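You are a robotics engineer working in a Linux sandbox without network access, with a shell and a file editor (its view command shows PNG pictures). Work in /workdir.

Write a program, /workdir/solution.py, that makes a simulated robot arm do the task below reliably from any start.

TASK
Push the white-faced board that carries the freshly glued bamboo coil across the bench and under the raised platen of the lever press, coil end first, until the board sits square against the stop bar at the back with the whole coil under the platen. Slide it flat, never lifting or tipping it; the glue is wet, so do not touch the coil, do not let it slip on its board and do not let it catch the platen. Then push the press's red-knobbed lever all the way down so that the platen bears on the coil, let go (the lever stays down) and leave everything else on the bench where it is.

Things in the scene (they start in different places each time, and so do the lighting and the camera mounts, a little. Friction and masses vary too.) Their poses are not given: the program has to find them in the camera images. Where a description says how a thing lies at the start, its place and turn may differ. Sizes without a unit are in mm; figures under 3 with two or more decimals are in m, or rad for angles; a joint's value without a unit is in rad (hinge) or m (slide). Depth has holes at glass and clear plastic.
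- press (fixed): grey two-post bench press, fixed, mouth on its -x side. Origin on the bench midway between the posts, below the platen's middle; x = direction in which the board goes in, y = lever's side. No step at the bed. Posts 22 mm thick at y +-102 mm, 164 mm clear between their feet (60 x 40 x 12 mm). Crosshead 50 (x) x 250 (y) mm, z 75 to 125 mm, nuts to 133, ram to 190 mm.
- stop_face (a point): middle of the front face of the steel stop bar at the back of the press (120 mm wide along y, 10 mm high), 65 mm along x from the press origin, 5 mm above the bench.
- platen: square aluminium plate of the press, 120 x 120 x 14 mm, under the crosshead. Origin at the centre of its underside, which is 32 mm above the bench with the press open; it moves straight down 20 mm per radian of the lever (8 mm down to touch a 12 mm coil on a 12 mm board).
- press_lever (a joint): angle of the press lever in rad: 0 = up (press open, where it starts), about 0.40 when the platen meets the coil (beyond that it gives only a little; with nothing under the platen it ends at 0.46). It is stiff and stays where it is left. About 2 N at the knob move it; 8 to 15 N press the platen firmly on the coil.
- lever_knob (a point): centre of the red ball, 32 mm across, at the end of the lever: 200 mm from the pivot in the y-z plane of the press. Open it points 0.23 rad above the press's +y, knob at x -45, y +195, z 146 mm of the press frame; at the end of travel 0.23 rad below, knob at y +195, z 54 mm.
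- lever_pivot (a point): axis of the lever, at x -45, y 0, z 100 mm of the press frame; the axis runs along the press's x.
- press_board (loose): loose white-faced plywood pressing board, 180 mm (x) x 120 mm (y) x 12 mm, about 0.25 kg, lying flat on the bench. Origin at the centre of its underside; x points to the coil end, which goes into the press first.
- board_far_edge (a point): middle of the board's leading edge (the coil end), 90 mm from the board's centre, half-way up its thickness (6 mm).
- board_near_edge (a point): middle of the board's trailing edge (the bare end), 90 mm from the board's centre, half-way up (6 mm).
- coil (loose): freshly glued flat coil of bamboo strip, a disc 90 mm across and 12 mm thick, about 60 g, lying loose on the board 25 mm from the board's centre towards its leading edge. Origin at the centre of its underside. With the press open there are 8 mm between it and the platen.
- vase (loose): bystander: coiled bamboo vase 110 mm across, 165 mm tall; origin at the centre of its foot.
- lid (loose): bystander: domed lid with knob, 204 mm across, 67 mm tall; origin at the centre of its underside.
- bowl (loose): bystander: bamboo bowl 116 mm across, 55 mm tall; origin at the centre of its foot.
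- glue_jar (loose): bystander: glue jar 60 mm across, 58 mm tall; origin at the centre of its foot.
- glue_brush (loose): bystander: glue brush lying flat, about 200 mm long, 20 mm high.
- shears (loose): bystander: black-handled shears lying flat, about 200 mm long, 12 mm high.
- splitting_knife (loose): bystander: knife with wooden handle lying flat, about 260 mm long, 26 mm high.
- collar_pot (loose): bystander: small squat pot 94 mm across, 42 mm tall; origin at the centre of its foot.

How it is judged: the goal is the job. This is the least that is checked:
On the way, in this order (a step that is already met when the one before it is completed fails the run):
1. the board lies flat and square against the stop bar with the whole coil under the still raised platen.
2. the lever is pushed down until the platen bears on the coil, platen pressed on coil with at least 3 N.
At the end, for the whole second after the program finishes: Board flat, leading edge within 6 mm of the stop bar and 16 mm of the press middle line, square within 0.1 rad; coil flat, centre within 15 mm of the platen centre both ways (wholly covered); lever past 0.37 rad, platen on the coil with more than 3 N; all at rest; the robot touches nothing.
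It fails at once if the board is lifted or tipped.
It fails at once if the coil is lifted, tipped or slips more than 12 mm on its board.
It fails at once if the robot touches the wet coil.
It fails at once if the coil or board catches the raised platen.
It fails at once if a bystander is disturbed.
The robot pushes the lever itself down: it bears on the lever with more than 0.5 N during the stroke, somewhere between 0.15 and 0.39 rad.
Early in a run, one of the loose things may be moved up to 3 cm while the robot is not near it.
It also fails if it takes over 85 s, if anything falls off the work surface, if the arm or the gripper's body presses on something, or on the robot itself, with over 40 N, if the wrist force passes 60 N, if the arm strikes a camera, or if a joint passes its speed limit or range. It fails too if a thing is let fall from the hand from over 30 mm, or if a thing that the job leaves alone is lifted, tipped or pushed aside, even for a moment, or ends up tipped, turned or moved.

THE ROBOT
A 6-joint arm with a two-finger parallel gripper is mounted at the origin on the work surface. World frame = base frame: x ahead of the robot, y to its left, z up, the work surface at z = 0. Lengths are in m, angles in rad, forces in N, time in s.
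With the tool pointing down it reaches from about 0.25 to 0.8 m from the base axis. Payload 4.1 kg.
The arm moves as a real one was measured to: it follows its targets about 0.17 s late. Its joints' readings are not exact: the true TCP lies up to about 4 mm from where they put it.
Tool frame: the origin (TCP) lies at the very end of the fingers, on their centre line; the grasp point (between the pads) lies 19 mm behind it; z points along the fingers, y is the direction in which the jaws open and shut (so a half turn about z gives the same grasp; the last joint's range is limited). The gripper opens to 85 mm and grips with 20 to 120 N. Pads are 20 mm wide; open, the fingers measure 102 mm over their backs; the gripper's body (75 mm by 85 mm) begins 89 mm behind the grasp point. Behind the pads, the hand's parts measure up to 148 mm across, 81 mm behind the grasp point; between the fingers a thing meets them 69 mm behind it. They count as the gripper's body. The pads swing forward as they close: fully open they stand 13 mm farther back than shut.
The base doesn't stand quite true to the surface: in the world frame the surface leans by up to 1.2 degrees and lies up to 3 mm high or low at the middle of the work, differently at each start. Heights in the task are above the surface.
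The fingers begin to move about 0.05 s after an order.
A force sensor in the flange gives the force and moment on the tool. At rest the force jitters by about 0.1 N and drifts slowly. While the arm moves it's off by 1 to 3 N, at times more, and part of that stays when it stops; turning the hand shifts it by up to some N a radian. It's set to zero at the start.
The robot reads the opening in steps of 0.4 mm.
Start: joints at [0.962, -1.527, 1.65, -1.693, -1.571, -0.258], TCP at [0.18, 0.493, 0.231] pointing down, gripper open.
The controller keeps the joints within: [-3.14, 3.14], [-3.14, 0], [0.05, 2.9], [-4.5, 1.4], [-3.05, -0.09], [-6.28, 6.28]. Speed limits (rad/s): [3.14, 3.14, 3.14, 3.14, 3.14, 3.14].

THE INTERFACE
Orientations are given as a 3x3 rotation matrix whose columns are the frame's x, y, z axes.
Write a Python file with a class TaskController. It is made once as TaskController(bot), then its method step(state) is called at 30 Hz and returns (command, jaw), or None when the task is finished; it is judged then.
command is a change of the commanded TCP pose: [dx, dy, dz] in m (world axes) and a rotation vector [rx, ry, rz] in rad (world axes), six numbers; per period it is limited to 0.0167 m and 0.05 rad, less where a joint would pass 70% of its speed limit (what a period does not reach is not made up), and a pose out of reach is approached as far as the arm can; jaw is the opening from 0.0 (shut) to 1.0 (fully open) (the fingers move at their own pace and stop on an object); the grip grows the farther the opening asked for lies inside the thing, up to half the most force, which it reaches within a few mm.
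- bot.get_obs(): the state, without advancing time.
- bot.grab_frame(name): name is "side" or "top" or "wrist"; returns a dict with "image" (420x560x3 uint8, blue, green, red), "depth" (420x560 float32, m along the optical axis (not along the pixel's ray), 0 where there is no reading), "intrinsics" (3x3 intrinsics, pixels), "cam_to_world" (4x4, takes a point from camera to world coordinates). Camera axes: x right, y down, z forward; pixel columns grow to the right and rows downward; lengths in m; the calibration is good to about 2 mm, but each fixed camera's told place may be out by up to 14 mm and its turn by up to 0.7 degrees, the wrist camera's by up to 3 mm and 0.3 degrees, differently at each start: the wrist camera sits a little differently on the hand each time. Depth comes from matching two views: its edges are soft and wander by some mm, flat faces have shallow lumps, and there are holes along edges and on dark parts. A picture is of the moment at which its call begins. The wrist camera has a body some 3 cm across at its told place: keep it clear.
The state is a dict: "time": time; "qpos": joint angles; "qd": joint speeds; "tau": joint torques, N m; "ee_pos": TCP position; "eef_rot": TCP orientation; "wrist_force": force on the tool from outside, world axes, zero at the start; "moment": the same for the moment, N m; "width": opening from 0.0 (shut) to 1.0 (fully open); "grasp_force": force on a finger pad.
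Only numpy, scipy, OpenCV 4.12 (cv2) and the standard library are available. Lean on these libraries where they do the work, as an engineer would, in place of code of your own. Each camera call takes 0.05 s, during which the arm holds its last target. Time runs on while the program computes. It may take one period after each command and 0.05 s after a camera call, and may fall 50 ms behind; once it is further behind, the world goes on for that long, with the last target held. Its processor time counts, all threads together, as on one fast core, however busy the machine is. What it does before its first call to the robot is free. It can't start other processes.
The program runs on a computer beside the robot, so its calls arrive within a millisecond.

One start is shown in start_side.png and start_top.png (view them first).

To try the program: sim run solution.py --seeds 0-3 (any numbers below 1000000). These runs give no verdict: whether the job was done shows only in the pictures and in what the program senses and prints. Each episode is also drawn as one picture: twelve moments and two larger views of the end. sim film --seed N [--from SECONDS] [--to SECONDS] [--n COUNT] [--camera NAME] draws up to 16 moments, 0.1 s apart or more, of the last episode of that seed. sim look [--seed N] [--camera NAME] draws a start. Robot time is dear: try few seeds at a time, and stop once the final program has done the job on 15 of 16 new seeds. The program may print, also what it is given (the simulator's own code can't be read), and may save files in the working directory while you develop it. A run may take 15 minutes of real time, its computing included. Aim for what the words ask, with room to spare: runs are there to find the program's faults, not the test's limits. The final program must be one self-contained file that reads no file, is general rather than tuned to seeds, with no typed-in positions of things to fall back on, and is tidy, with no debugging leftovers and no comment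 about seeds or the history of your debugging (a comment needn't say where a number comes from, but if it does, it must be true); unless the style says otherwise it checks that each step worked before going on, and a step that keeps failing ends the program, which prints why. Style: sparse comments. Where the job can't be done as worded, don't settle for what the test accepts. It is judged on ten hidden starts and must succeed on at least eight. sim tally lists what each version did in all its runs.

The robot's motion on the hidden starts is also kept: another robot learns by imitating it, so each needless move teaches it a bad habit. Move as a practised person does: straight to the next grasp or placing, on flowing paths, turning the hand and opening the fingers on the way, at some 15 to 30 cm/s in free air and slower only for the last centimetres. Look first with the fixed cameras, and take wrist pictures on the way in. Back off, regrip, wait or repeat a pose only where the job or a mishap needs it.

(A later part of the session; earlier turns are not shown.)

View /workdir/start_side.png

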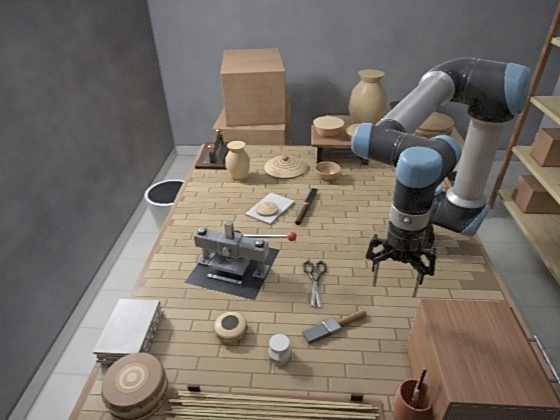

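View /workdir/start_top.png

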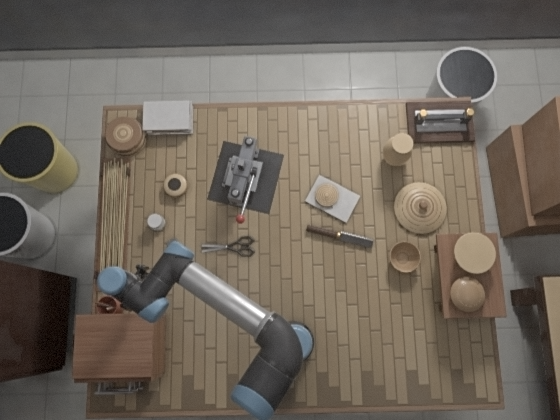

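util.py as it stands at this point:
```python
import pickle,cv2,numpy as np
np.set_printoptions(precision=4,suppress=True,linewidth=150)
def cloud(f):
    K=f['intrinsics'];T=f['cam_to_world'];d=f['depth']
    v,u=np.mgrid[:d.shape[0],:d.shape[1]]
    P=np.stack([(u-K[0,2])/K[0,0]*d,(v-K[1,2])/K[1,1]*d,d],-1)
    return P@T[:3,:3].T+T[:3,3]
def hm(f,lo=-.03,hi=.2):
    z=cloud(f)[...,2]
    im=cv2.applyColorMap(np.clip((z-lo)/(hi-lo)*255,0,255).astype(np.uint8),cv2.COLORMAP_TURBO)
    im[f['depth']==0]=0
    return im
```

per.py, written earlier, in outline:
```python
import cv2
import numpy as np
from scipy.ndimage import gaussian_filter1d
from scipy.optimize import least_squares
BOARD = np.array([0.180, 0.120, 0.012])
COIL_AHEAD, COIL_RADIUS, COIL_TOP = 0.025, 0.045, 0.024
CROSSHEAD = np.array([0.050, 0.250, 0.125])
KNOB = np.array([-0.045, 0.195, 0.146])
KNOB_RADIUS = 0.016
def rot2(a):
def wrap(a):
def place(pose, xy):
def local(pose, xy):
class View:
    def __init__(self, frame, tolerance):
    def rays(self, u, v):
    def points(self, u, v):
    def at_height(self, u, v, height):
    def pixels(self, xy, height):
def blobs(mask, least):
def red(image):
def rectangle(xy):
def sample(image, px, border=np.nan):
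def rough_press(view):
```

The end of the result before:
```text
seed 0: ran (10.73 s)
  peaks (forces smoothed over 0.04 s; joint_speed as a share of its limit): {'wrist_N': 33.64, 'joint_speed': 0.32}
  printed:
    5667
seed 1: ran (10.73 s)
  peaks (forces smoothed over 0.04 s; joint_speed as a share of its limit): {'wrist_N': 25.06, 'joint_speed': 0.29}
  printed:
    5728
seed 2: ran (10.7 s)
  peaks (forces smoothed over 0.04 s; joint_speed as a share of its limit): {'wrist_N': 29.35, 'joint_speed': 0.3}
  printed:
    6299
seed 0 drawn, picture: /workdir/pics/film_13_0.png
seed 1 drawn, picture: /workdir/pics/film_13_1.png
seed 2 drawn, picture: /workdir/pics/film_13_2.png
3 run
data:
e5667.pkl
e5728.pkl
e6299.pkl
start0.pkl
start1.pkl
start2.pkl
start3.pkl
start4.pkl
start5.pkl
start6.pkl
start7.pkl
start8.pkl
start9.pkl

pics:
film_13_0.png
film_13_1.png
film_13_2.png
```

```bash
cd /workdir; cat > t3.py <<'E'
from util import *
from per import *
for n in (5667,5728,6299):
    log,fr,info=pickle.load(open('data/e%d.pkl'%n,'rb'))
    print(info)
    for st,f in fr:
        v=View(f,.002);p=st['ee_pos'];print(round(st['time'],2),p,v.plane,round(p@v.up-v.plane[2],4),st['wrist_force'])
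    if n==5667:
        ims=[f['image'] for _,f in fr[1:13]]
        cv2.imwrite('a.png',np.vstack([np.hstack(ims[i*4:i*4+4]) for i in range(3)]))
        ims=[hm(f,-.01,.15) for _,f in fr[1:13]]
        cv2.imwrite('b.png',np.vstack([np.hstack(ims[i*4:i*4+4]) for i in range(3)]))
        for (a,c),(b,_) in list(zip(log[:-1],log[1:]))[35:65]: print(round(a['time'],3),c,a['ee_pos'],np.linalg.norm(a['qd']).round(3),(np.linalg.norm(b['ee_pos']-a['ee_pos'])/(b['time']-a['time'])).round(3),a['wrist_force'])
    for a,c in log[-38:-8]: print(round(a['time'],3),c,a['ee_pos']-c,round(a['ee_pos']@v.up-v.plane[2],4),a['wrist_force'])
E
python3 t3.py
```

View /workdir/a.png

View /workdir/b.png

```text
(array([0.5667, 0.2447, 1.2784]), array([ 0.4553, -0.0403,  1.4466]))
0.38 [0.1811 0.4927 0.2318] [-0.0067  0.013   0.0023] 0.2244 [-0.4422 -0.0524 -0.0895]
0.8 [0.201  0.4837 0.245 ] [-0.0063  0.0124  0.0026] 0.2377 [-1.142   0.697  -0.4228]
1.22 [0.2639 0.448  0.2653] [-0.0063  0.0127  0.0028] 0.2584 [ 0.073   0.9145 -0.6313]
1.63 [0.3591 0.3666 0.271 ] [-0.0054  0.0124  0.0034] 0.265 [-0.1429  0.6109  0.8711]
2.05 [0.4464 0.2347 0.2711] [-0.0049  0.0127  0.0037] 0.2666 [1.3349 0.4505 0.0406]
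2.47 [0.4893 0.0759 0.2711] [-0.0049  0.0121  0.0042] 0.2684 [-0.0832  0.4974  0.0357]
2.88 [ 0.4828 -0.0654  0.2605] [-0.0046  0.0111  0.004 ] 0.2595 [-0.777 -0.612  0.516]
3.3 [ 0.4561 -0.1557  0.2103] [-0.0048  0.0105  0.0039] 0.2102 [-1.7637 -0.1928 -0.0247]
3.72 [ 0.4389 -0.1936  0.131 ] [-0.0047  0.01    0.0037] 0.1312 [-2.6472 -0.124  -0.0492]
4.13 [ 0.4357 -0.1991  0.0616] [-0.0047  0.01    0.0039] 0.0618 [-2.2555 -1.1182  0.0363]
4.55 [ 0.4355 -0.199   0.0323] [-0.0043  0.01    0.0039] 0.0323 [-2.2507  0.5784  0.2423]
4.97 [ 0.4355 -0.199   0.03  ] [-0.0046  0.0101  0.0041] 0.03 [-2.5413  0.3083  0.4592]
5.05 [ 0.4355 -0.199   0.03  ] [-0.0043  0.0099  0.0039] 0.03 [-2.8457  0.2518  0.4309]
8.73 [ 0.4357 -0.1992 -0.0148] [-0.0046  0.01    0.004 ] -0.0148 [-17.0323   8.7168  29.7037]
9.38 [ 0.4355 -0.199  -0.0061] [-0.0046  0.0101  0.0041] -0.0061 [-2.1773  0.5317 -0.3729]
1.367 [0.3327 0.3933 0.2711] [0.2923 0.4277 0.269 ] 0.743 0.29 [-2.3799  3.2846 -0.5834]
1.4 [0.3408 0.3855 0.2711] [0.2999 0.4217 0.2696] 0.869 0.327 [-1.4858  2.6727 -0.4071]
1.433 [0.3488 0.3774 0.2711] [0.3083 0.4149 0.27  ] 0.93 0.341 [-0.4756  0.161  -0.162 ]
1.467 [0.3569 0.3689 0.2711] [0.317  0.4075 0.2703] 0.952 0.348 [-0.3494  0.7622 -0.1654]
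1.5 [0.3649 0.3601 0.2711] [0.3257 0.3998 0.2706] 0.963 0.35 [-0.1223  1.6275 -0.0746]
1.533 [0.3728 0.3509 0.2711] [0.3342 0.3919 0.2708] 0.969 0.351 [-1.0775  1.2346 -0.4113]
1.567 [0.3806 0.3414 0.2711] [0.3426 0.3837 0.2709] 0.981 0.355 [-0.9081  0.7898 -0.0792]
1.6 [0.3884 0.3315 0.2711] [0.3509 0.3753 0.271 ] 0.994 0.359 [-0.2099  1.6827 -0.0372]
1.633 [0.396  0.3213 0.2711] [0.3591 0.3666 0.271 ] 1.007 0.348 [-0.1429  0.6109  0.8711]
1.717 [0.4053 0.3075 0.2711] [0.378  0.3447 0.2711] 0.817 0.282 [ 2.006  -0.3277 -0.2925]
1.75 [0.4143 0.2936 0.2711] [0.3839 0.3373 0.271 ] 0.791 0.292 [-0.4591  1.7454 -0.6787]
1.783 [0.4229 0.2794 0.2711] [0.3898 0.3296 0.2711] 0.894 0.332 [-2.5884  2.3249 -0.2783]
1.817 [0.4312 0.265  0.2711] [0.3963 0.3207 0.2712] 1.018 0.374 [-1.2056  2.1994 -0.7288]
1.85 [0.4389 0.2503 0.2711] [0.4034 0.3104 0.2712] 1.126 0.41 [-0.1258  1.6692 -0.4789]
1.883 [0.4459 0.2358 0.2711] [0.411  0.2991 0.2712] 1.214 0.435 [-0.1517  1.298  -0.3534]
1.917 [0.4514 0.2234 0.2711] [0.4187 0.2867 0.2712] 1.277 0.45 [0.5806 1.2397 0.3576]
1.95 [0.4566 0.2109 0.2711] [0.4263 0.2738 0.2712] 1.294 0.449 [ 1.4018  0.7989 -0.5813]
1.983 [0.4614 0.1982 0.2711] [0.4336 0.2607 0.2711] 1.281 0.439 [ 0.2552  0.0079 -0.1445]
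2.017 [0.4659 0.1855 0.2711] [0.4402 0.2477 0.2711] 1.264 0.433 [0.2178 0.3569 0.1256]
2.05 [0.47   0.1726 0.2711] [0.4464 0.2347 0.2711] 1.248 0.401 [1.3349 0.4505 0.0406]
2.133 [0.4743 0.1565 0.2711] [0.4593 0.2039 0.2711] 0.972 0.314 [ 0.7296 -1.9582  0.3498]
2.167 [0.4783 0.1404 0.2711] [0.4629 0.194  0.2711] 0.925 0.316 [-0.6508  0.9109 -0.5247]
2.2 [0.4818 0.1242 0.2711] [0.4663 0.1841 0.2711] 1.016 0.349 [-1.7075  1.8019 -0.0467]
2.233 [0.4849 0.1079 0.2711] [0.4698 0.173  0.2711] 1.127 0.385 [-0.7788  2.5771  0.1994]
2.267 [0.4874 0.0915 0.2711] [0.4733 0.1606 0.2712] 1.227 0.418 [-0.7253  2.2842  0.6298]
2.3 [0.4893 0.0759 0.2711] [0.4768 0.1471 0.2712] 1.308 0.44 [-0.4375  2.5843  0.5522]
2.333 [0.4903 0.0634 0.2711] [0.4802 0.1329 0.2712] 1.36 0.449 [ 0.2516  2.5349 -0.0738]
2.367 [0.4911 0.051  0.2711] [0.4832 0.1181 0.2711] 1.359 0.442 [-0.6269  0.4378 -0.5695]
2.4 [0.4915 0.0387 0.2711] [0.4857 0.1036 0.2711] 1.327 0.427 [ 0.0672  0.1308 -0.8046]
2.433 [0.4916 0.0267 0.271 ] [0.4877 0.0896 0.2711] 1.292 0.411 [ 0.2318  0.3535 -0.868 ]
8.1 [ 0.4355 -0.199  -0.0144] [-0.     0.     0.001] -0.0135 [-2.0017  0.7533  0.6822]
8.133 [ 0.4355 -0.199  -0.0146] [-0.     0.     0.001] -0.0137 [-2.1423  0.3362  0.2194]
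8.167 [ 0.4355 -0.199  -0.0148] [-0.     0.     0.001] -0.0139 [-2.4678  0.4351  0.5622]
8.2 [ 0.4355 -0.199  -0.015 ] [-0.     0.     0.001] -0.0141 [-2.2698  0.3305  0.5096]
8.233 [ 0.4355 -0.199  -0.0152] [-0.     0.     0.001] -0.0143 [-2.2991  0.3582  0.8144]
8.267 [ 0.4355 -0.199  -0.0154] [-0.     0.     0.001] -0.0145 [-2.4634  0.5122  0.5922]
8.3 [ 0.4355 -0.199  -0.0156] [0.    0.    0.001] -0.0146 [-5.6024  2.299   8.2714]
8.333 [ 0.4355 -0.199  -0.0158] [ 0.0001 -0.      0.0012] -0.0147 [-8.4524  3.4563 13.7323]
8.367 [ 0.4355 -0.199  -0.0158] [ 0.0001 -0.0001  0.0011] -0.0147 [-10.9014   5.0017  18.2148]
8.4 [ 0.4355 -0.199  -0.0158] [ 0.0001 -0.0001  0.001 ] -0.0148 [-13.0378   6.203   22.3272]
8.433 [ 0.4355 -0.199  -0.0158] [ 0.0002 -0.0001  0.001 ] -0.0148 [-14.614    7.0349  25.0351]
8.467 [ 0.4355 -0.199  -0.0158] [ 0.0002 -0.0001  0.001 ] -0.0149 [-15.5785   7.7188  26.8084]
8.5 [ 0.4355 -0.199  -0.0158] [ 0.0002 -0.0001  0.001 ] -0.0149 [-15.8331   8.2102  27.7393]
8.533 [ 0.4355 -0.199  -0.0158] [ 0.0002 -0.0001  0.001 ] -0.0149 [-16.494    8.4643  28.5393]
8.567 [ 0.4355 -0.199  -0.0158] [ 0.0002 -0.0001  0.001 ] -0.0149 [-16.66     8.5677  28.9357]
8.6 [ 0.4355 -0.199  -0.0158] [ 0.0002 -0.0001  0.001 ] -0.0149 [-16.9171   8.5566  29.2905]
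8.633 [ 0.4355 -0.199  -0.0158] [ 0.0002 -0.0001  0.001 ] -0.0149 [-16.9933   8.6138  29.1667]
8.667 [ 0.4355 -0.199  -0.0158] [ 0.0002 -0.0001  0.001 ] -0.0149 [-17.1908   8.5107  29.488 ]
8.7 [ 0.4355 -0.199  -0.0158] [ 0.0002 -0.0001  0.001 ] -0.0149 [-17.0591   8.7701  29.5673]
8.733 [ 0.4355 -0.199  -0.0158] [ 0.0002 -0.0001  0.001 ] -0.0149 [-17.0323   8.7168  29.7037]
8.817 [ 0.4355 -0.199  -0.0148] [ 0.0002 -0.0001 -0.    ] -0.0149 [-17.4849   8.8406  29.5132]
8.85 [ 0.4355 -0.199  -0.0138] [ 0.0002 -0.0001 -0.001 ] -0.0149 [-16.1031   8.1273  27.0292]
8.883 [ 0.4355 -0.199  -0.0128] [ 0.0002 -0.0001 -0.0019] -0.0148 [-12.3224   5.8363  17.9319]
8.917 [ 0.4355 -0.199  -0.0118] [ 0.0001 -0.     -0.0027] -0.0146 [-5.799   1.8502  4.3773]
8.95 [ 0.4355 -0.199  -0.0108] [ 0.      0.     -0.0035] -0.0143 [-3.0285  0.1185  0.1992]
8.983 [ 0.4355 -0.199  -0.0098] [-0.      0.     -0.0039] -0.0138 [-2.749  -0.0845  0.5134]
9.017 [ 0.4355 -0.199  -0.0088] [-0.      0.     -0.0042] -0.0131 [-2.7398  0.0944  0.188 ]
9.05 [ 0.4355 -0.199  -0.0078] [-0.      0.     -0.0044] -0.0123 [-2.9258 -0.2192 -0.1923]
9.083 [ 0.4355 -0.199  -0.0068] [-0.      0.     -0.0046] -0.0114 [-3.1216 -0.0771  0.0089]
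9.117 [ 0.4355 -0.199  -0.0058] [-0.      0.     -0.0046] -0.0105 [-2.7326 -0.1076 -0.2462]
(array([0.5729, 0.3327, 1.4984]), array([ 0.5574, -0.004 ,  1.4572]))
0.38 [0.1811 0.4928 0.2318] [-0.0202 -0.0006  0.0076] 0.2282 [-0.191   0.1591 -0.4639]
0.8 [0.2001 0.4864 0.2451] [-0.0199 -0.0008  0.0077] 0.2417 [-0.7483  0.1607 -0.2417]
1.22 [0.2618 0.46   0.2653] [-0.0193 -0.001   0.0078] 0.263 [-0.6507  0.6697  0.0874]
1.63 [0.3608 0.3949 0.271 ] [-0.019  -0.0007  0.0079] 0.2703 [-0.8363  1.6243 -0.5947]
2.05 [0.464  0.2804 0.2711] [-0.0184 -0.0005  0.0079] 0.2719 [0.346  0.8875 0.2164]
2.47 [0.5338 0.1315 0.2711] [-0.0182 -0.0008  0.008 ] 0.2729 [ 0.8473 -0.1454  0.0027]
2.88 [ 0.5565 -0.013   0.2605] [-0.0182 -0.0018  0.0079] 0.2627 [0.2231 1.0313 0.644 ]
3.3 [ 0.55   -0.1127  0.2103] [-0.018  -0.0026  0.0075] 0.2123 [0.7173 0.9323 0.1556]
3.72 [ 0.5413 -0.1565  0.131 ] [-0.0179 -0.0027  0.0074] 0.1329 [1.2137 1.0211 0.2957]
4.13 [ 0.5394 -0.163   0.0616] [-0.0177 -0.0029  0.0073] 0.0634 [1.4385 1.2857 0.1216]
4.55 [ 0.5392 -0.163   0.0322] [-0.0175 -0.0029  0.0074] 0.0338 [1.6039 1.454  0.2232]
4.97 [ 0.5393 -0.163   0.03  ] [-0.0177 -0.0032  0.0074] 0.0316 [1.1145 1.3121 0.4215]
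5.05 [ 0.5393 -0.163   0.03  ] [-0.0177 -0.0028  0.0074] 0.0317 [1.2063 1.3453 0.6524]
8.73 [ 0.5395 -0.1631 -0.0164] [-0.0175 -0.0025  0.0073] -0.0147 [-10.743    6.2585  21.7801]
9.38 [ 0.5393 -0.163  -0.0077] [-0.0175 -0.0028  0.0074] -0.0061 [ 1.0024  1.4094 -0.4319]
8.1 [ 0.5393 -0.163  -0.016 ] [-0.      0.      0.0009] -0.0134 [1.4357 1.1736 0.7813]
8.133 [ 0.5393 -0.163  -0.0162] [-0.      0.      0.0009] -0.0136 [1.5926 1.3822 0.5846]
8.167 [ 0.5393 -0.163  -0.0164] [0.    0.    0.001] -0.0138 [1.6293 1.3272 0.5888]
8.2 [ 0.5393 -0.163  -0.0166] [-0.      0.      0.0009] -0.0141 [1.6908 1.5682 0.4489]
8.233 [ 0.5393 -0.163  -0.0168] [ 0.    -0.     0.001] -0.0142 [1.6042 1.5984 0.299 ]
8.267 [ 0.5393 -0.163  -0.017 ] [0.     0.     0.0009] -0.0144 [1.2954 1.3232 0.2679]
8.3 [ 0.5393 -0.163  -0.0172] [ 0.    -0.     0.001] -0.0146 [-1.7477  2.5706  6.8562]
8.333 [ 0.5393 -0.163  -0.0174] [ 0.0001 -0.      0.0012] -0.0146 [-3.72    3.3772 10.5306]
8.367 [ 0.5393 -0.163  -0.0174] [ 0.0001 -0.      0.0011] -0.0147 [-5.9261  4.118  14.0651]
8.4 [ 0.5393 -0.163  -0.0174] [ 0.0001 -0.0001  0.0011] -0.0147 [-7.2264  4.8933 16.7416]
8.433 [ 0.5393 -0.163  -0.0174] [ 0.0002 -0.0001  0.0011] -0.0147 [-8.4966  5.5944 18.4136]
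8.467 [ 0.5393 -0.163  -0.0174] [ 0.0002 -0.0001  0.001 ] -0.0148 [-9.3039  5.5757 19.7021]
8.5 [ 0.5393 -0.163  -0.0174] [ 0.0002 -0.0001  0.001 ] -0.0148 [-9.5629  5.9181 20.5496]
8.533 [ 0.5393 -0.163  -0.0174] [ 0.0002 -0.0001  0.001 ] -0.0148 [-10.2558   5.9295  21.0845]
8.567 [ 0.5393 -0.163  -0.0174] [ 0.0002 -0.0001  0.001 ] -0.0148 [-10.653    6.0455  21.2552]
8.6 [ 0.5393 -0.163  -0.0174] [ 0.0002 -0.0001  0.001 ] -0.0148 [-10.7169   6.3217  21.4539]
8.633 [ 0.5393 -0.163  -0.0174] [ 0.0002 -0.0001  0.001 ] -0.0148 [-10.8723   6.2075  21.8208]
8.667 [ 0.5393 -0.163  -0.0174] [ 0.0002 -0.0001  0.001 ] -0.0148 [-10.9328   6.3346  21.8317]
8.7 [ 0.5393 -0.163  -0.0174] [ 0.0002 -0.0001  0.001 ] -0.0148 [-10.9385   6.3255  21.8792]
8.733 [ 0.5393 -0.163  -0.0174] [ 0.0002 -0.0001  0.001 ] -0.0148 [-10.743    6.2585  21.7801]
8.817 [ 0.5393 -0.163  -0.0164] [ 0.0002 -0.0001 -0.    ] -0.0148 [-11.0415   6.053   22.0866]
8.85 [ 0.5393 -0.163  -0.0154] [ 0.0002 -0.0001 -0.001 ] -0.0148 [-9.7332  5.875  19.6453]
8.883 [ 0.5393 -0.163  -0.0144] [ 0.0001 -0.     -0.0019] -0.0147 [-6.7239  4.3839 12.8769]
8.917 [ 0.5393 -0.163  -0.0134] [ 0.     -0.     -0.0027] -0.0145 [-0.4514  1.8445  1.9632]
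8.95 [ 0.5393 -0.163  -0.0124] [ 0.     -0.     -0.0034] -0.0142 [ 1.3003  1.3117 -0.0639]
8.983 [ 0.5393 -0.163  -0.0114] [ 0.      0.     -0.0039] -0.0137 [ 1.176   1.4531 -0.1612]
9.017 [ 0.5393 -0.163  -0.0104] [-0.      0.     -0.0043] -0.013 [ 1.3697  1.0517 -0.4454]
9.05 [ 0.5393 -0.163  -0.0094] [-0.      0.     -0.0044] -0.0122 [ 1.7329  1.2853 -0.3604]
9.083 [ 0.5393 -0.163  -0.0084] [-0.     -0.     -0.0046] -0.0113 [ 1.6364  0.9924 -0.3753]
9.117 [ 0.5393 -0.163  -0.0074] [-0.      0.     -0.0046] -0.0104 [ 1.2962  0.9925 -0.1651]
(array([0.6299, 0.1596, 1.3184]), array([ 0.5347, -0.1466,  0.9922]))
0.38 [0.1812 0.4927 0.2318] [ 0.0038  0.0146 -0.0045] 0.2285 [-0.388  -0.0589 -0.2292]
0.8 [0.2031 0.4842 0.2451] [ 0.0037  0.0146 -0.0045] 0.2417 [-0.9907  0.266   0.3537]
1.22 [0.2732 0.4488 0.2653] [ 0.004   0.0143 -0.0045] 0.2623 [-1.2263 -0.1207  0.1779]
1.63 [0.3803 0.3631 0.271 ] [ 0.0047  0.0144 -0.0048] 0.2688 [ 0.167   0.1811 -0.4674]
2.05 [0.4758 0.2243 0.2711] [ 0.0053  0.014  -0.005 ] 0.2705 [0.5932 0.0036 0.1244]
2.47 [0.524  0.0493 0.2711] [ 0.0055  0.0139 -0.0052] 0.2727 [ 0.2743  0.0225 -0.4951]
2.88 [ 0.5125 -0.1245  0.2606] [ 0.0056  0.0133 -0.0054] 0.2648 [-0.8497 -0.1218 -0.0189]
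3.3 [ 0.4749 -0.2309  0.2103] [ 0.0055  0.0129 -0.0054] 0.2161 [-0.02   -1.503   0.8021]
3.72 [ 0.4515 -0.2744  0.131 ] [ 0.0053  0.0127 -0.0054] 0.1375 [-0.649  -1.4524  0.4989]
4.13 [ 0.4473 -0.2806  0.0616] [ 0.0053  0.0124 -0.0054] 0.0681 [-0.6883 -0.9179  0.0968]
4.55 [ 0.4471 -0.2805  0.0323] [ 0.0056  0.0124 -0.0053] 0.0385 [-0.2033 -0.5023  0.3738]
4.97 [ 0.4472 -0.2806  0.03  ] [ 0.0057  0.0123 -0.0054] 0.0363 [ 0.1454 -0.6406  0.5917]
5.05 [ 0.4472 -0.2806  0.03  ] [ 0.0055  0.0125 -0.0053] 0.0363 [-0.1719 -0.5974  0.6662]
8.7 [ 0.4474 -0.2808 -0.0202] [ 0.0056  0.0126 -0.0053] -0.0138 [-7.1903  6.3702 28.0473]
9.35 [ 0.4472 -0.2806 -0.0115] [ 0.0057  0.012  -0.0054] -0.0052 [-0.1106 -0.6234 -0.5333]
8.067 [ 0.4472 -0.2806 -0.0198] [ 0.    -0.     0.001] -0.0126 [-0.3525 -0.3294  0.6154]
8.1 [ 0.4472 -0.2806 -0.02  ] [0.    0.    0.001] -0.0128 [-0.1484 -0.805   0.9085]
8.133 [ 0.4472 -0.2806 -0.0202] [ 0.    -0.     0.001] -0.013 [-0.3898 -0.5938  0.5909]
8.167 [ 0.4472 -0.2806 -0.0204] [0.    0.    0.001] -0.0132 [-0.2204 -0.8651  0.4622]
8.2 [ 0.4472 -0.2806 -0.0206] [ 0.    -0.     0.001] -0.0134 [-0.1832 -0.5848  0.6542]
8.233 [ 0.4472 -0.2806 -0.0208] [0.    0.    0.001] -0.0136 [-0.4531 -0.5473  0.6006]
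8.267 [ 0.4472 -0.2806 -0.021 ] [0.    0.    0.001] -0.0138 [-1.7717  1.0125  8.1394]
8.3 [ 0.4472 -0.2806 -0.0212] [ 0.0001 -0.0001  0.0012] -0.0138 [-3.0318  2.4248 12.8547]
8.333 [ 0.4472 -0.2806 -0.0212] [ 0.0001 -0.0001  0.0011] -0.0138 [-4.237   3.2896 16.961 ]
8.367 [ 0.4472 -0.2806 -0.0212] [ 0.0001 -0.0001  0.0011] -0.0138 [-5.2094  4.5891 21.0221]
8.4 [ 0.4472 -0.2806 -0.0212] [ 0.0002 -0.0001  0.0011] -0.0139 [-5.735   5.2182 23.4746]
8.433 [ 0.4472 -0.2806 -0.0212] [ 0.0002 -0.0001  0.0011] -0.0139 [-6.3743  5.6052 25.2342]
8.467 [ 0.4472 -0.2806 -0.0212] [ 0.0002 -0.0002  0.0011] -0.0139 [-6.422   5.9854 26.1862]
8.5 [ 0.4472 -0.2806 -0.0212] [ 0.0002 -0.0002  0.0011] -0.0139 [-6.7095  6.1998 26.6814]
8.533 [ 0.4472 -0.2806 -0.0212] [ 0.0002 -0.0002  0.0011] -0.0139 [-7.1754  6.4002 27.3821]
8.567 [ 0.4472 -0.2806 -0.0212] [ 0.0002 -0.0002  0.0011] -0.0139 [-6.9433  6.2864 27.5318]
8.6 [ 0.4472 -0.2806 -0.0212] [ 0.0002 -0.0002  0.001 ] -0.0139 [-7.1176  6.2894 27.7628]
8.633 [ 0.4472 -0.2806 -0.0212] [ 0.0002 -0.0002  0.0011] -0.0139 [-7.2897  6.3313 27.8577]
8.667 [ 0.4472 -0.2806 -0.0212] [ 0.0002 -0.0002  0.0011] -0.0139 [-7.1867  6.33   27.934 ]
8.7 [ 0.4472 -0.2806 -0.0212] [ 0.0002 -0.0002  0.001 ] -0.0139 [-7.1903  6.3702 28.0473]
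8.783 [ 0.4472 -0.2806 -0.0202] [ 0.0002 -0.0002  0.0001] -0.0139 [-7.2698  6.5485 27.8804]
8.817 [ 0.4472 -0.2806 -0.0192] [ 0.0002 -0.0002 -0.0009] -0.0139 [-6.4853  5.8091 25.1375]
8.85 [ 0.4472 -0.2806 -0.0182] [ 0.0002 -0.0001 -0.0018] -0.0138 [-4.987   4.1388 16.0712]
8.883 [ 0.4472 -0.2806 -0.0172] [ 0.0001 -0.     -0.0027] -0.0136 [-2.0785  0.7601  2.32  ]
8.917 [ 0.4472 -0.2806 -0.0162] [ 0.     -0.     -0.0034] -0.0134 [-0.1775 -0.8697 -0.1099]
8.95 [ 0.4472 -0.2806 -0.0152] [ 0.      0.     -0.0039] -0.0129 [-0.3307 -0.5356 -0.4164]
8.983 [ 0.4472 -0.2806 -0.0142] [-0.      0.     -0.0042] -0.0122 [-0.2407 -0.6551 -0.042 ]
9.017 [ 0.4472 -0.2806 -0.0132] [ 0.      0.     -0.0044] -0.0114 [-0.5807 -0.8091 -0.07  ]
9.05 [ 0.4472 -0.2806 -0.0122] [-0.      0.     -0.0045] -0.0105 [-0.2226 -0.9107 -0.2118]
9.083 [ 0.4472 -0.2806 -0.0112] [ 0.      0.     -0.0046] -0.0096 [-0.1825 -0.4794 -0.4966]
```

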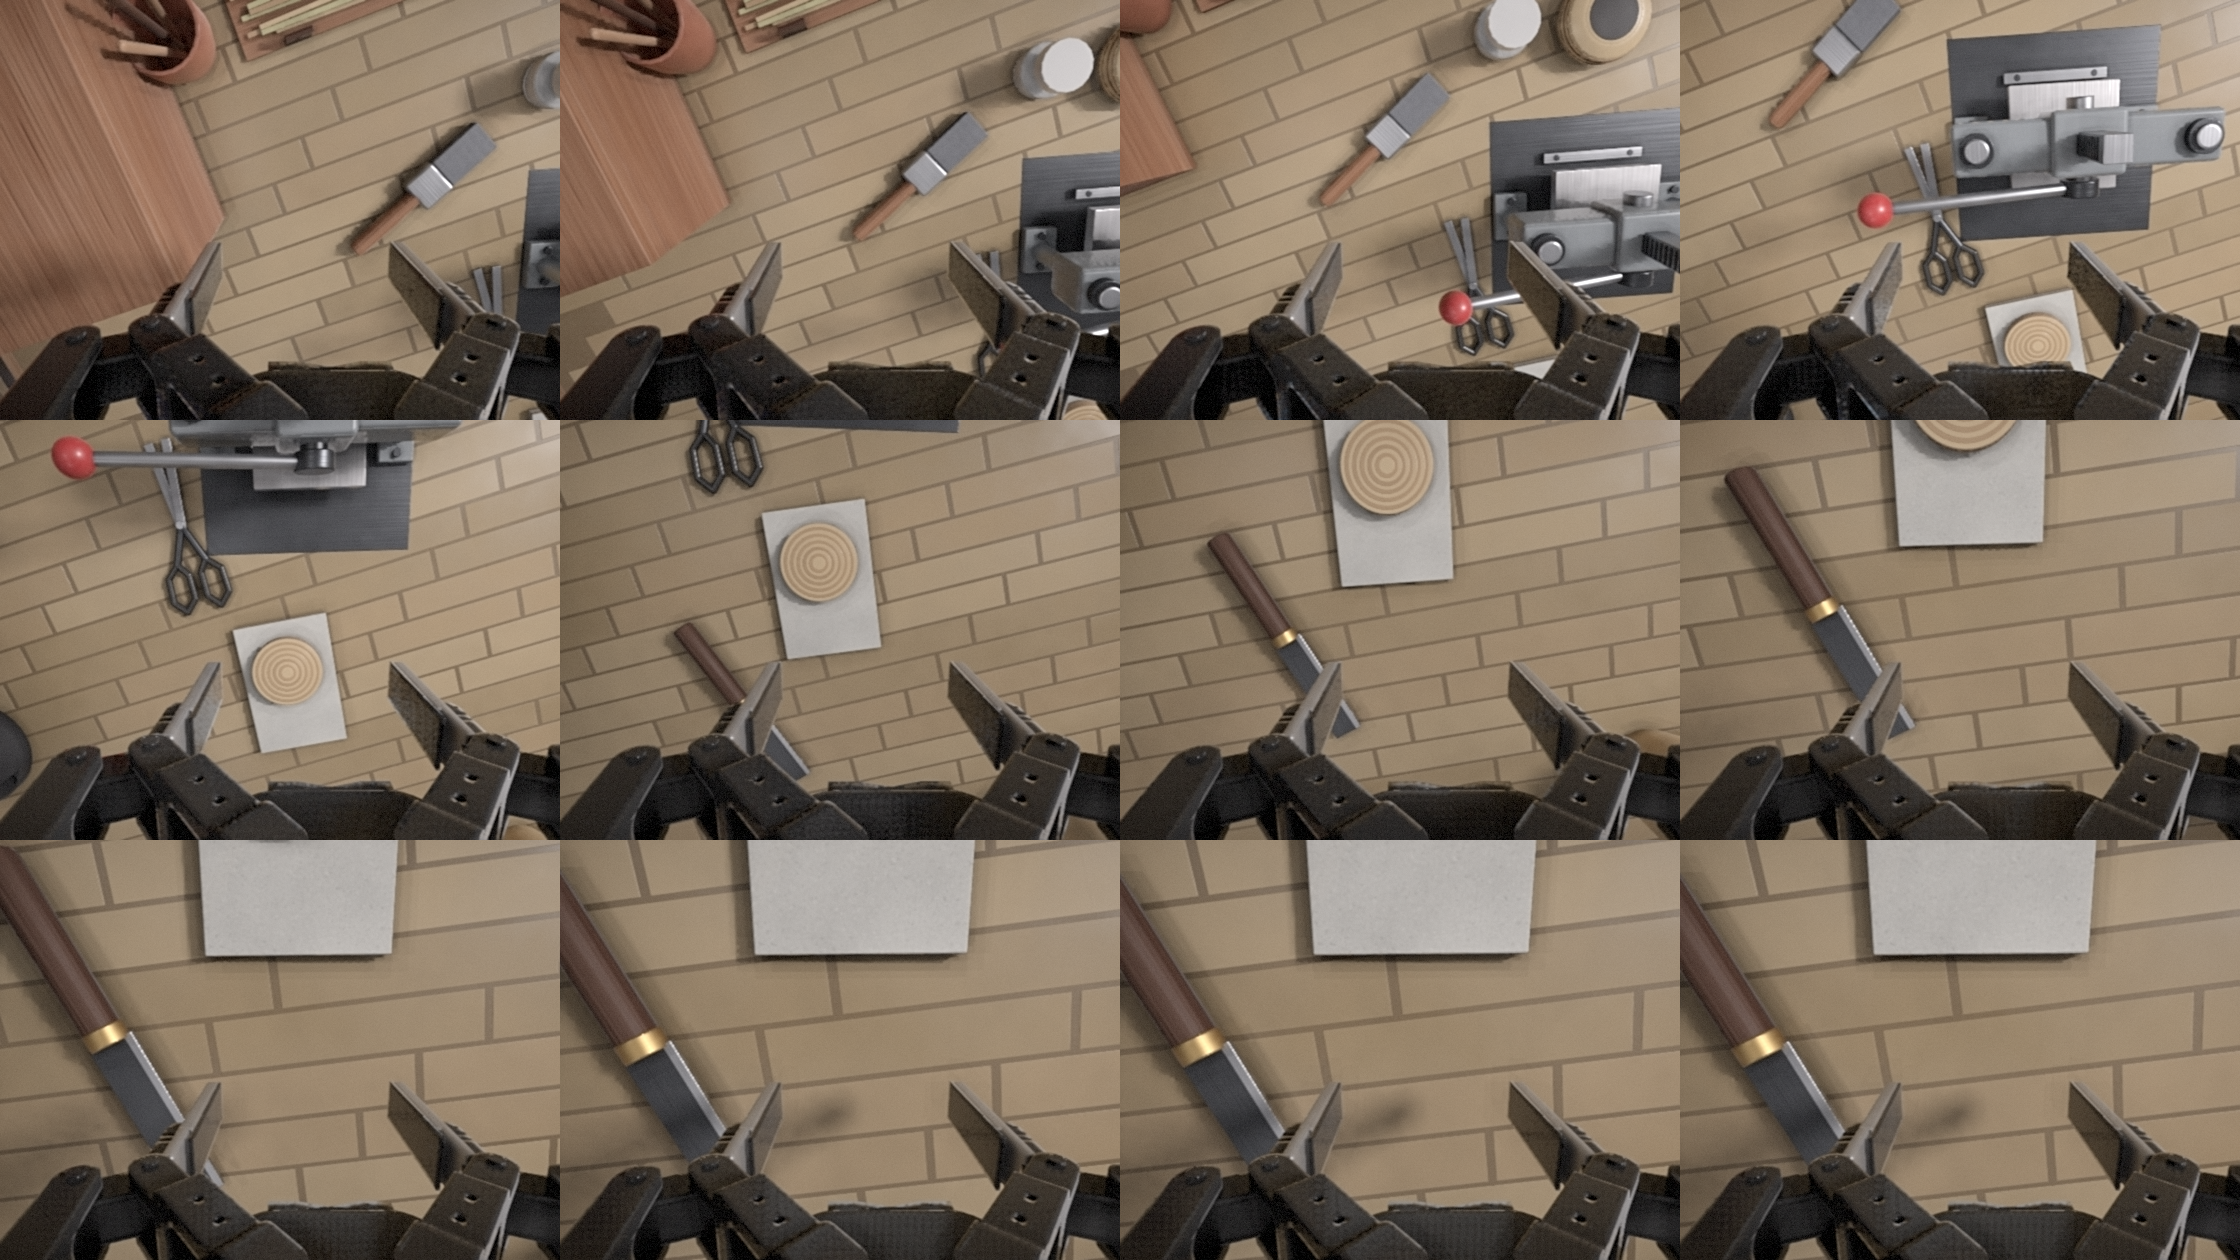

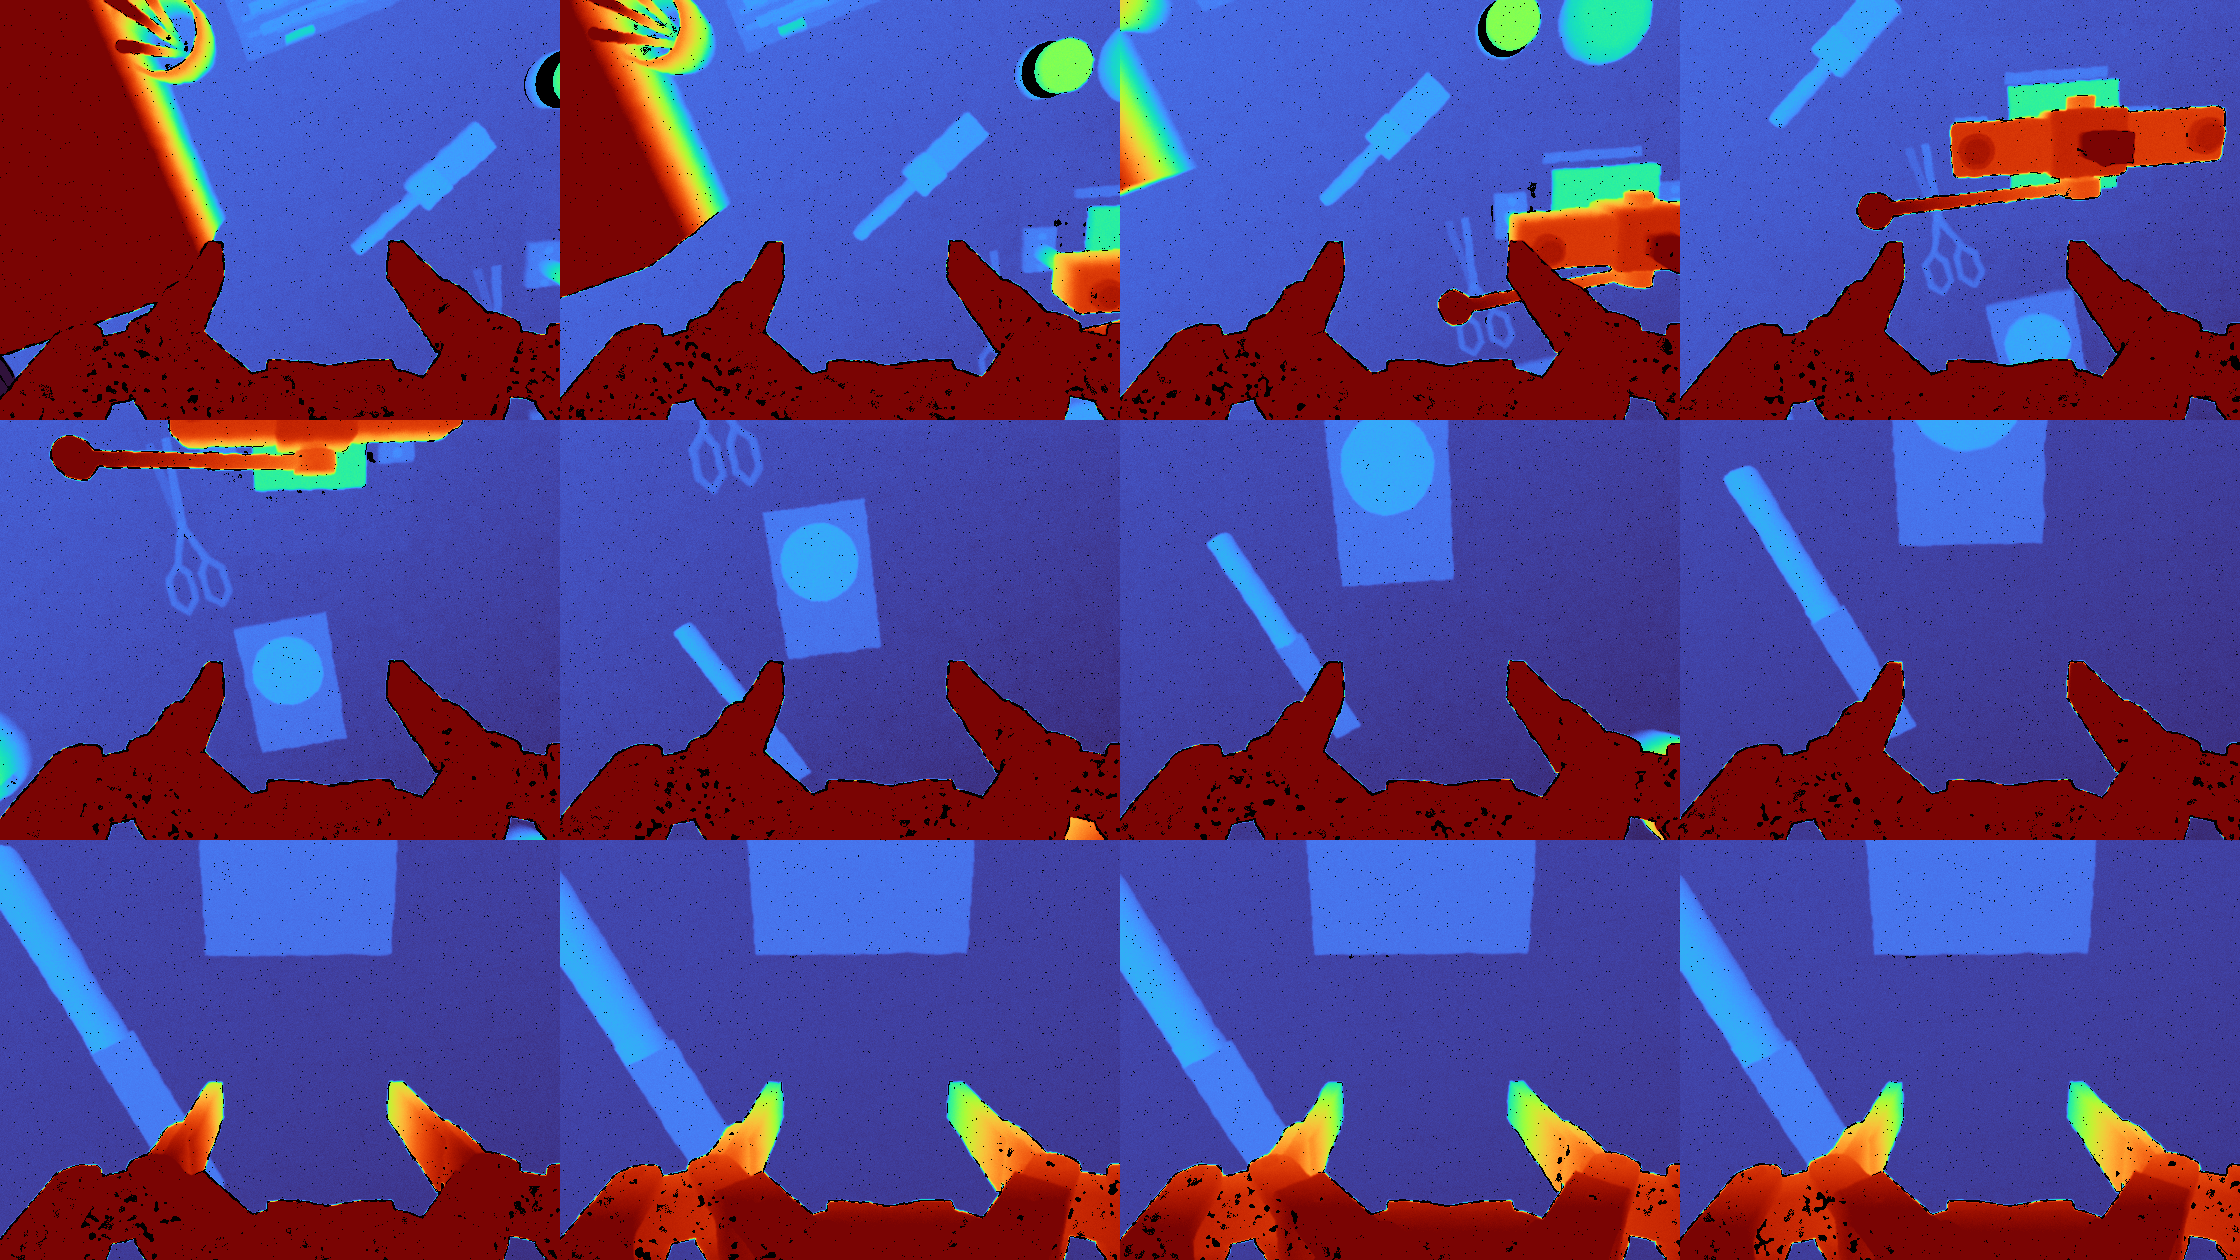

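```bash
cd /workdir; cat >> per.py <<'E'

def side(start, end, height, drop):
    """Rows of (x, y, outward normal, height, drop) along a top edge that runs anticlockwise."""
    start, end = np.array(start), np.array(end)
    length = np.linalg.norm(end - start)
    xy = np.linspace(start, end, int(length / 0.004) + 1)
    dx, dy = (end - start) / length
    return np.c_[xy, np.tile([dy, -dx, height, drop], (len(xy), 1))]

def box(half_x, half_y, height, drop, inset=0.006):
    x, y = half_x - inset, half_y - inset
    return np.vstack([side((half_x, -y), (half_x, y), height, drop), side((x, half_y), (-x, half_y), height, drop),
                      side((-half_x, y), (-half_x, -y), height, drop), side((-x, -half_y), (x, -half_y), height, drop)])

def circle(radius, height, drop):
    a = np.linspace(0, 2 * np.pi, 70, endpoint=False)
    normal = np.c_[np.cos(a), np.sin(a)]
    return np.c_[radius * normal, normal, np.tile([height, drop], (len(a), 1))]

BOARD_EDGES = box(BOARD[0] / 2, BOARD[1] / 2, BOARD[2], 0.006)
COIL_EDGES = circle(COIL_RADIUS, COIL_TOP, 0.006)
CROSSHEAD_EDGES = box(CROSSHEAD[0] / 2, CROSSHEAD[1] / 2, CROSSHEAD[2], 0.02)
PLATEN_EDGES = box(0.06, 0.06, 0.046, 0.010)
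PRESS_EDGES = np.vstack([CROSSHEAD_EDGES[np.abs(CROSSHEAD_EDGES[:, 1]) > 0.05], PLATEN_EDGES])

def edge_points(view, pose, edges, reach):
    """Scans across each model edge for the step down from its face; returns the steps and their edges."""
    spot, normal = place(pose, edges[:, :2]), edges[:, 2:4] @ rot2(pose[2]).T
    top, drop = edges[:, 4:5], edges[:, 5:6]
    facing = ((view.eye[:2] - spot) * normal).sum(1, keepdims=True) > 0
    offsets = np.arange(-reach - 0.005, reach + 0.005, 0.001)
    scan = spot[:, None] + offsets[:, None] * normal[:, None]
    height = sample(view.height, view.pixels(scan, top - drop * facing))
    high, low = height > top - drop, height <= top - drop
    face = np.abs(height - top) < 0.004
    step = face[:, :-9] & high[:, 2:-7] & low[:, 7:-2] & low[:, 9:]
    first = np.where(step, np.abs(offsets[4:-5]), np.inf).argmin(1)
    rows = np.nonzero(step.any(1))[0]
    window = first[rows, None] + np.arange(10)
    inside = np.where(low[rows[:, None], window], 0, np.where(high[rows[:, None], window], 1, 0.5)).sum(1)
    offset = offsets[first[rows]] + (inside - 0.5) * 0.001
    return spot[rows] + offset[:, None] * normal[rows], edges[rows]

def fit_outline(view, pose, edges, reaches):
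    for reach in reaches:
        points, seen = edge_points(view, pose, edges, reach)
        if len(seen) < 12:
            return None
        guess = pose
        def misfit(p):
            across = ((local(p, points) - seen[:, :2]) * seen[:, 2:4]).sum(1)
            return np.r_[across, 0.02 * (p - guess) * [1, 1, 0.1]]
        fit = least_squares(misfit, pose, loss="soft_l1" if reach > 0.015 else "cauchy", f_scale=0.0015, x_scale=[1, 1, 10], max_nfev=12)
        pose = fit.x
    good = np.abs(fit.fun[:-3]) < 0.003
    support = (seen[good, 2:4] ** 2).sum(0)
    return pose, support, good.mean(), fit.fun[:-3][good].std()

def find_knob(view, guess):
    v, u = np.nonzero(red(view.image) & (view.depth > 0))
    p = view.points(u, v)
    p = p[np.linalg.norm(p - guess, axis=1) < 0.07]
    if len(p) < 100:
        return None
    p = p[::len(p) // 300 + 1]
    start = np.median(p, 0)
    start += 0.7 * KNOB_RADIUS * (start - view.eye) / np.linalg.norm(start - view.eye)
    fit = least_squares(lambda c: np.linalg.norm(p - c, axis=1) - KNOB_RADIUS, start, loss="cauchy", f_scale=0.001, max_nfev=15)
    return fit.x, np.median(np.abs(fit.fun))
E
cat > t4.py <<'E'
from util import *
from per import *
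import time
rng=np.random.default_rng(0)
for n in (5667,5728,6299):
    log,fr,(press,board)=pickle.load(open('data/e%d.pkl'%n,'rb'))
    print(press,board)
    for st,f in fr[2:12]:
        t=time.time();v=View(f,.002);t1=time.time()
        r=fit_outline(v,press,PRESS_EDGES,(.04,.02,.008));t2=time.time()
        print(round(st['time'],2),'tcp',local(press,st['ee_pos'][:2]),round(t1-t,3),round(t2-t1,3))
        if r: 
            print('  P',*r); print('  platen',fit_outline(v,r[0],PLATEN_EDGES,(.008,)))
            k=find_knob(v,np.r_[place(press,KNOB[:2]),.146])
            if k: print('  K',k,local(r[0],k[0][:2]),k[0]@v.up-v.plane[2])
        r=fit_outline(v,board,BOARD_EDGES,(.06,.03,.008))
        if r:
            c=fit_outline(v,np.r_[place(r[0],[.025,0]),0],COIL_EDGES,(.01,.005))
            ok=0
            for k in range(20):
                q=fit_outline(v,r[0]+rng.uniform(-1,1,3)*[.06,.06,.25],BOARD_EDGES,(.06,.03,.008))
                ok+= q is not None and np.abs(q[0]-r[0]).max()<.006
            print('  B',*r,c and local(r[0],c[0][:2]),ok)
E
python3 t4.py | sed 's/array//g;s/np.float64//g'
```

```text
[0.5667 0.2447 1.2784] [ 0.4553 -0.0403  1.4466]
1.22 tcp [0.1074 0.3486] 0.014 0.023
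  P [0.5571 0.2455 1.2646] [10. 11.] 1.0 0.0005643058310091865
  platen (([0.5576, 0.2454, 1.2786]), ([ 7., 11.]), (1.0), (0.0004146063216393921))
1.63 tcp [0.0569 0.234 ] 0.004 0.014
  P [0.5585 0.2461 1.295 ] [46. 19.] 1.0 0.0009542203414510282
  platen (([0.5584, 0.246 , 1.295 ]), ([28., 18.]), (1.0), (0.0008643821511487984))
  K (([0.3593, 0.2548, 0.1492]), (0.0004910069570899095)) [-0.0459  0.194 ] 0.14459063101564498
  B [ 0.4555 -0.0385  1.4777] [13.  0.] 1.0 0.0007221261217074407 None 0
2.05 tcp [-0.0443  0.1123] 0.003 0.01
  P [0.5596 0.2455 1.2932] [100.  29.] 0.9772727272727273 0.0007458917783803887
  platen (([0.559 , 0.2452, 1.3018]), ([32., 18.]), (1.0), (0.0007781914609275007))
  K (([0.3602, 0.2541, 0.15  ]), (0.0004663165624930743)) [-0.0463  0.1941] 0.14479228833735486
  B [ 0.4528 -0.0384  1.4453] [28. 47.] 1.0 0.0006960883138985911 [0.0248 0.0012] 18
2.47 tcp [-0.1839  0.0255] 0.003 0.012
  P [0.5597 0.2451 1.2957] [59. 13.] 1.0 0.0008269089273467847
  platen (([0.5597, 0.2458, 1.2944]), ([27., 11.]), (1.0), (0.0006755864322182951))
  K (([0.3604, 0.2541, 0.1503]), (0.0005041258052612685)) [-0.0455  0.1943] 0.14485830550729115
  B [ 0.4543 -0.0389  1.4539] [56. 82.] 1.0 0.0007275387599000703 [0.0251 0.0014] 20
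2.88 tcp [-0.3211 -0.009 ] 0.003 0.001
  B [ 0.4544 -0.0399  1.4562] [55. 82.] 0.9856115107913669 0.0006268616759970923 [0.0252 0.0014] 20
3.3 tcp [-0.4153 -0.0095] 0.003 0.002
  B [ 0.4546 -0.0402  1.4564] [27. 74.] 1.0 0.0006460276672454956 [0.0246 0.0016] 20
3.72 tcp [-0.4565 -0.0039] 0.003 0.002
  B [ 0.4545 -0.0399  1.4551] [28. 43.] 1.0 0.0005735207438166658 [0.025  0.0017] 19
4.13 tcp [-0.4627 -0.0025] 0.003 0.002
  B [ 0.4541 -0.0396  1.4539] [28. 30.] 1.0 0.0005507577315791023 None 17
4.55 tcp [-0.4627 -0.0022] 0.003 0.002
  B [ 0.4543 -0.0395  1.456 ] [28. 26.] 1.0 0.00049189418547448 None 20
4.97 tcp [-0.4627 -0.0023] 0.002 0.001
  B [ 0.4545 -0.0396  1.4526] [28. 26.] 1.0 0.0005170587934506396 None 18
[0.5729 0.3327 1.4984] [ 0.5574 -0.004   1.4572]
1.22 tcp [0.1045 0.3195] 0.005 0.014
  P [0.5789 0.3079 1.4641] [11. 11.] 1.0 0.0007638357385024041
  platen (([0.5811, 0.3099, 1.5276]), ([ 6., 11.]), (1.0), (0.0004259397218562626))
1.63 tcp [0.0467 0.216 ] 0.003 0.016
  P [0.5792 0.3094 1.4916] [48. 24.] 0.972972972972973 0.001057760044929764
  platen (([0.5798, 0.3089, 1.5165]), ([28., 18.]), (1.0), (0.0007330629590618505))
  K (([0.3863, 0.2747, 0.1453]), (0.0005310610338490722)) [-0.0498  0.1895] 0.14493334407795858
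2.05 tcp [-0.06    0.1048] 0.003 0.016
  P [0.5823 0.3098 1.5186] [103.  32.] 0.9854014598540146 0.0008615367446376975
  platen (([0.5819, 0.3088, 1.5269]), ([31., 18.]), (0.98), (0.0009071882356151238))
  K (([0.3861, 0.2747, 0.1455]), (0.0005067680508844229)) [-0.0453  0.1941] 0.14489805639730108
  B [ 0.5736 -0.029   1.4508] [ 6. 27.] 1.0 0.0007419388177149193 [0.0148 0.001 ] 19
2.47 tcp [-0.2035  0.0244] 0.004 0.015
  P [0.5818 0.3091 1.5191] [42. 14.] 0.8888888888888888 0.000727518263505901
  platen (([0.5814, 0.309 , 1.5197]), ([28., 13.]), (1.0), (0.0007068587588639286))
  K (([0.3873, 0.2745, 0.1454]), (0.00044464213080327303)) [-0.0446  0.1925] 0.1446802213627255
  B [ 0.5744 -0.029   1.4564] [56. 52.] 1.0 0.0007327544954651369 [0.0146 0.0008] 20
2.88 tcp [-0.346  -0.0086] 0.003 0.002
  B [ 0.5745 -0.0298  1.4557] [56. 83.] 0.9928571428571429 0.0005624312115398704 [0.0144 0.0009] 20
3.3 tcp [-0.4458 -0.0094] 0.004 0.002
  B [ 0.5744 -0.0306  1.4592] [55. 84.] 1.0 0.0006328173643325384 [0.0147 0.0009] 20
3.72 tcp [-0.4902 -0.0039] 0.004 0.002
  B [ 0.5738 -0.0299  1.4583] [28. 56.] 1.0 0.0005841359289412681 [0.0142 0.0006] 20
4.13 tcp [-0.4968 -0.0025] 0.004 0.002
  B [ 0.5734 -0.0299  1.4581] [28. 42.] 1.0 0.0005028929934818185 [0.0145 0.0008] 20
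4.55 tcp [-0.4968 -0.0023] 0.003 0.002
  B [ 0.5733 -0.0298  1.4566] [28. 38.] 1.0 0.0005345765570422083 [0.0142 0.001 ] 19
4.97 tcp [-0.4968 -0.0023] 0.004 0.002
  B [ 0.5732 -0.0294  1.4577] [28. 38.] 1.0 0.0005369731733307411 [0.0139 0.0006] 19
[0.6299 0.1596 1.3184] [ 0.5347 -0.1466  0.9922]
1.22 tcp [0.1909 0.4177] 0.003 0.002
1.63 tcp [0.1347 0.2926] 0.003 0.01
  P [0.6155 0.154  1.303 ] [21. 10.] 1.0 0.0008692694111099951
  platen (([0.6158, 0.1538, 1.3054]), ([20., 10.]), (1.0), (0.0006842460598280517))
  K (([0.4152, 0.1597, 0.1458]), (0.00044178767166498656)) [-0.0475  0.1946] 0.1463864256957386
2.05 tcp [0.0242 0.1654] 0.002 0.01
  P [0.6165 0.1541 1.3089] [82. 26.] 1.0 0.0008553935994886304
  platen (([0.6164, 0.1539, 1.3095]), ([30., 16.]), (1.0), (0.0007917162163178894))
  K (([0.4167, 0.1597, 0.1442]), (0.00038285208162632325)) [-0.0464  0.1944] 0.14477465234087453
  B [ 0.5241 -0.1489  0.9921] [13.  8.] 1.0 0.0007737961857340993 None 6
2.47 tcp [-0.1333  0.075 ] 0.003 0.011
  P [0.6177 0.1529 1.3097] [82. 25.] 0.981651376146789 0.0010604493188163663
  platen (([0.6176, 0.1541, 1.3075]), ([32., 13.]), (1.0), (0.0008015537751457604))
  K (([0.4178, 0.1594, 0.1441]), (0.0004636630889740161)) [-0.0453  0.1948] 0.14476210293815323
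  B [ 0.5253 -0.15    0.9925] [26. 65.] 1.0 0.0006789022422650076 [0.0242 0.001 ] 19
2.88 tcp [-0.3044  0.0428] 0.003 0.001
  B [ 0.5259 -0.1502  1.0002] [56. 84.] 1.0 0.0007141986809151845 [0.0238 0.0005] 18
3.3 tcp [-0.4169  0.0526] 0.002 0.001
  B [ 0.5256 -0.1507  1.0009] [28. 84.] 1.0 0.0006047339405715915 [0.0235 0.0007] 19
3.72 tcp [-0.4648  0.0644] 0.003 0.001
  B [ 0.5248 -0.1503  0.9984] [27. 50.] 1.0 0.0005697281039375559 [0.0239 0.0005] 20
4.13 tcp [-0.4718  0.0669] 0.003 0.001
  B [ 0.5242 -0.1502  0.9978] [28. 36.] 1.0 0.0004335000670152174 None 17
4.55 tcp [-0.4718  0.0671] 0.002 0.001
  B [ 0.5239 -0.15    0.9996] [28. 32.] 1.0 0.00039300794736694104 None 14
4.97 tcp [-0.4718  0.0671] 0.002 0.001
  B [ 0.5237 -0.1499  0.9998] [28. 31.] 1.0 0.0004473798357784691 None 20
```

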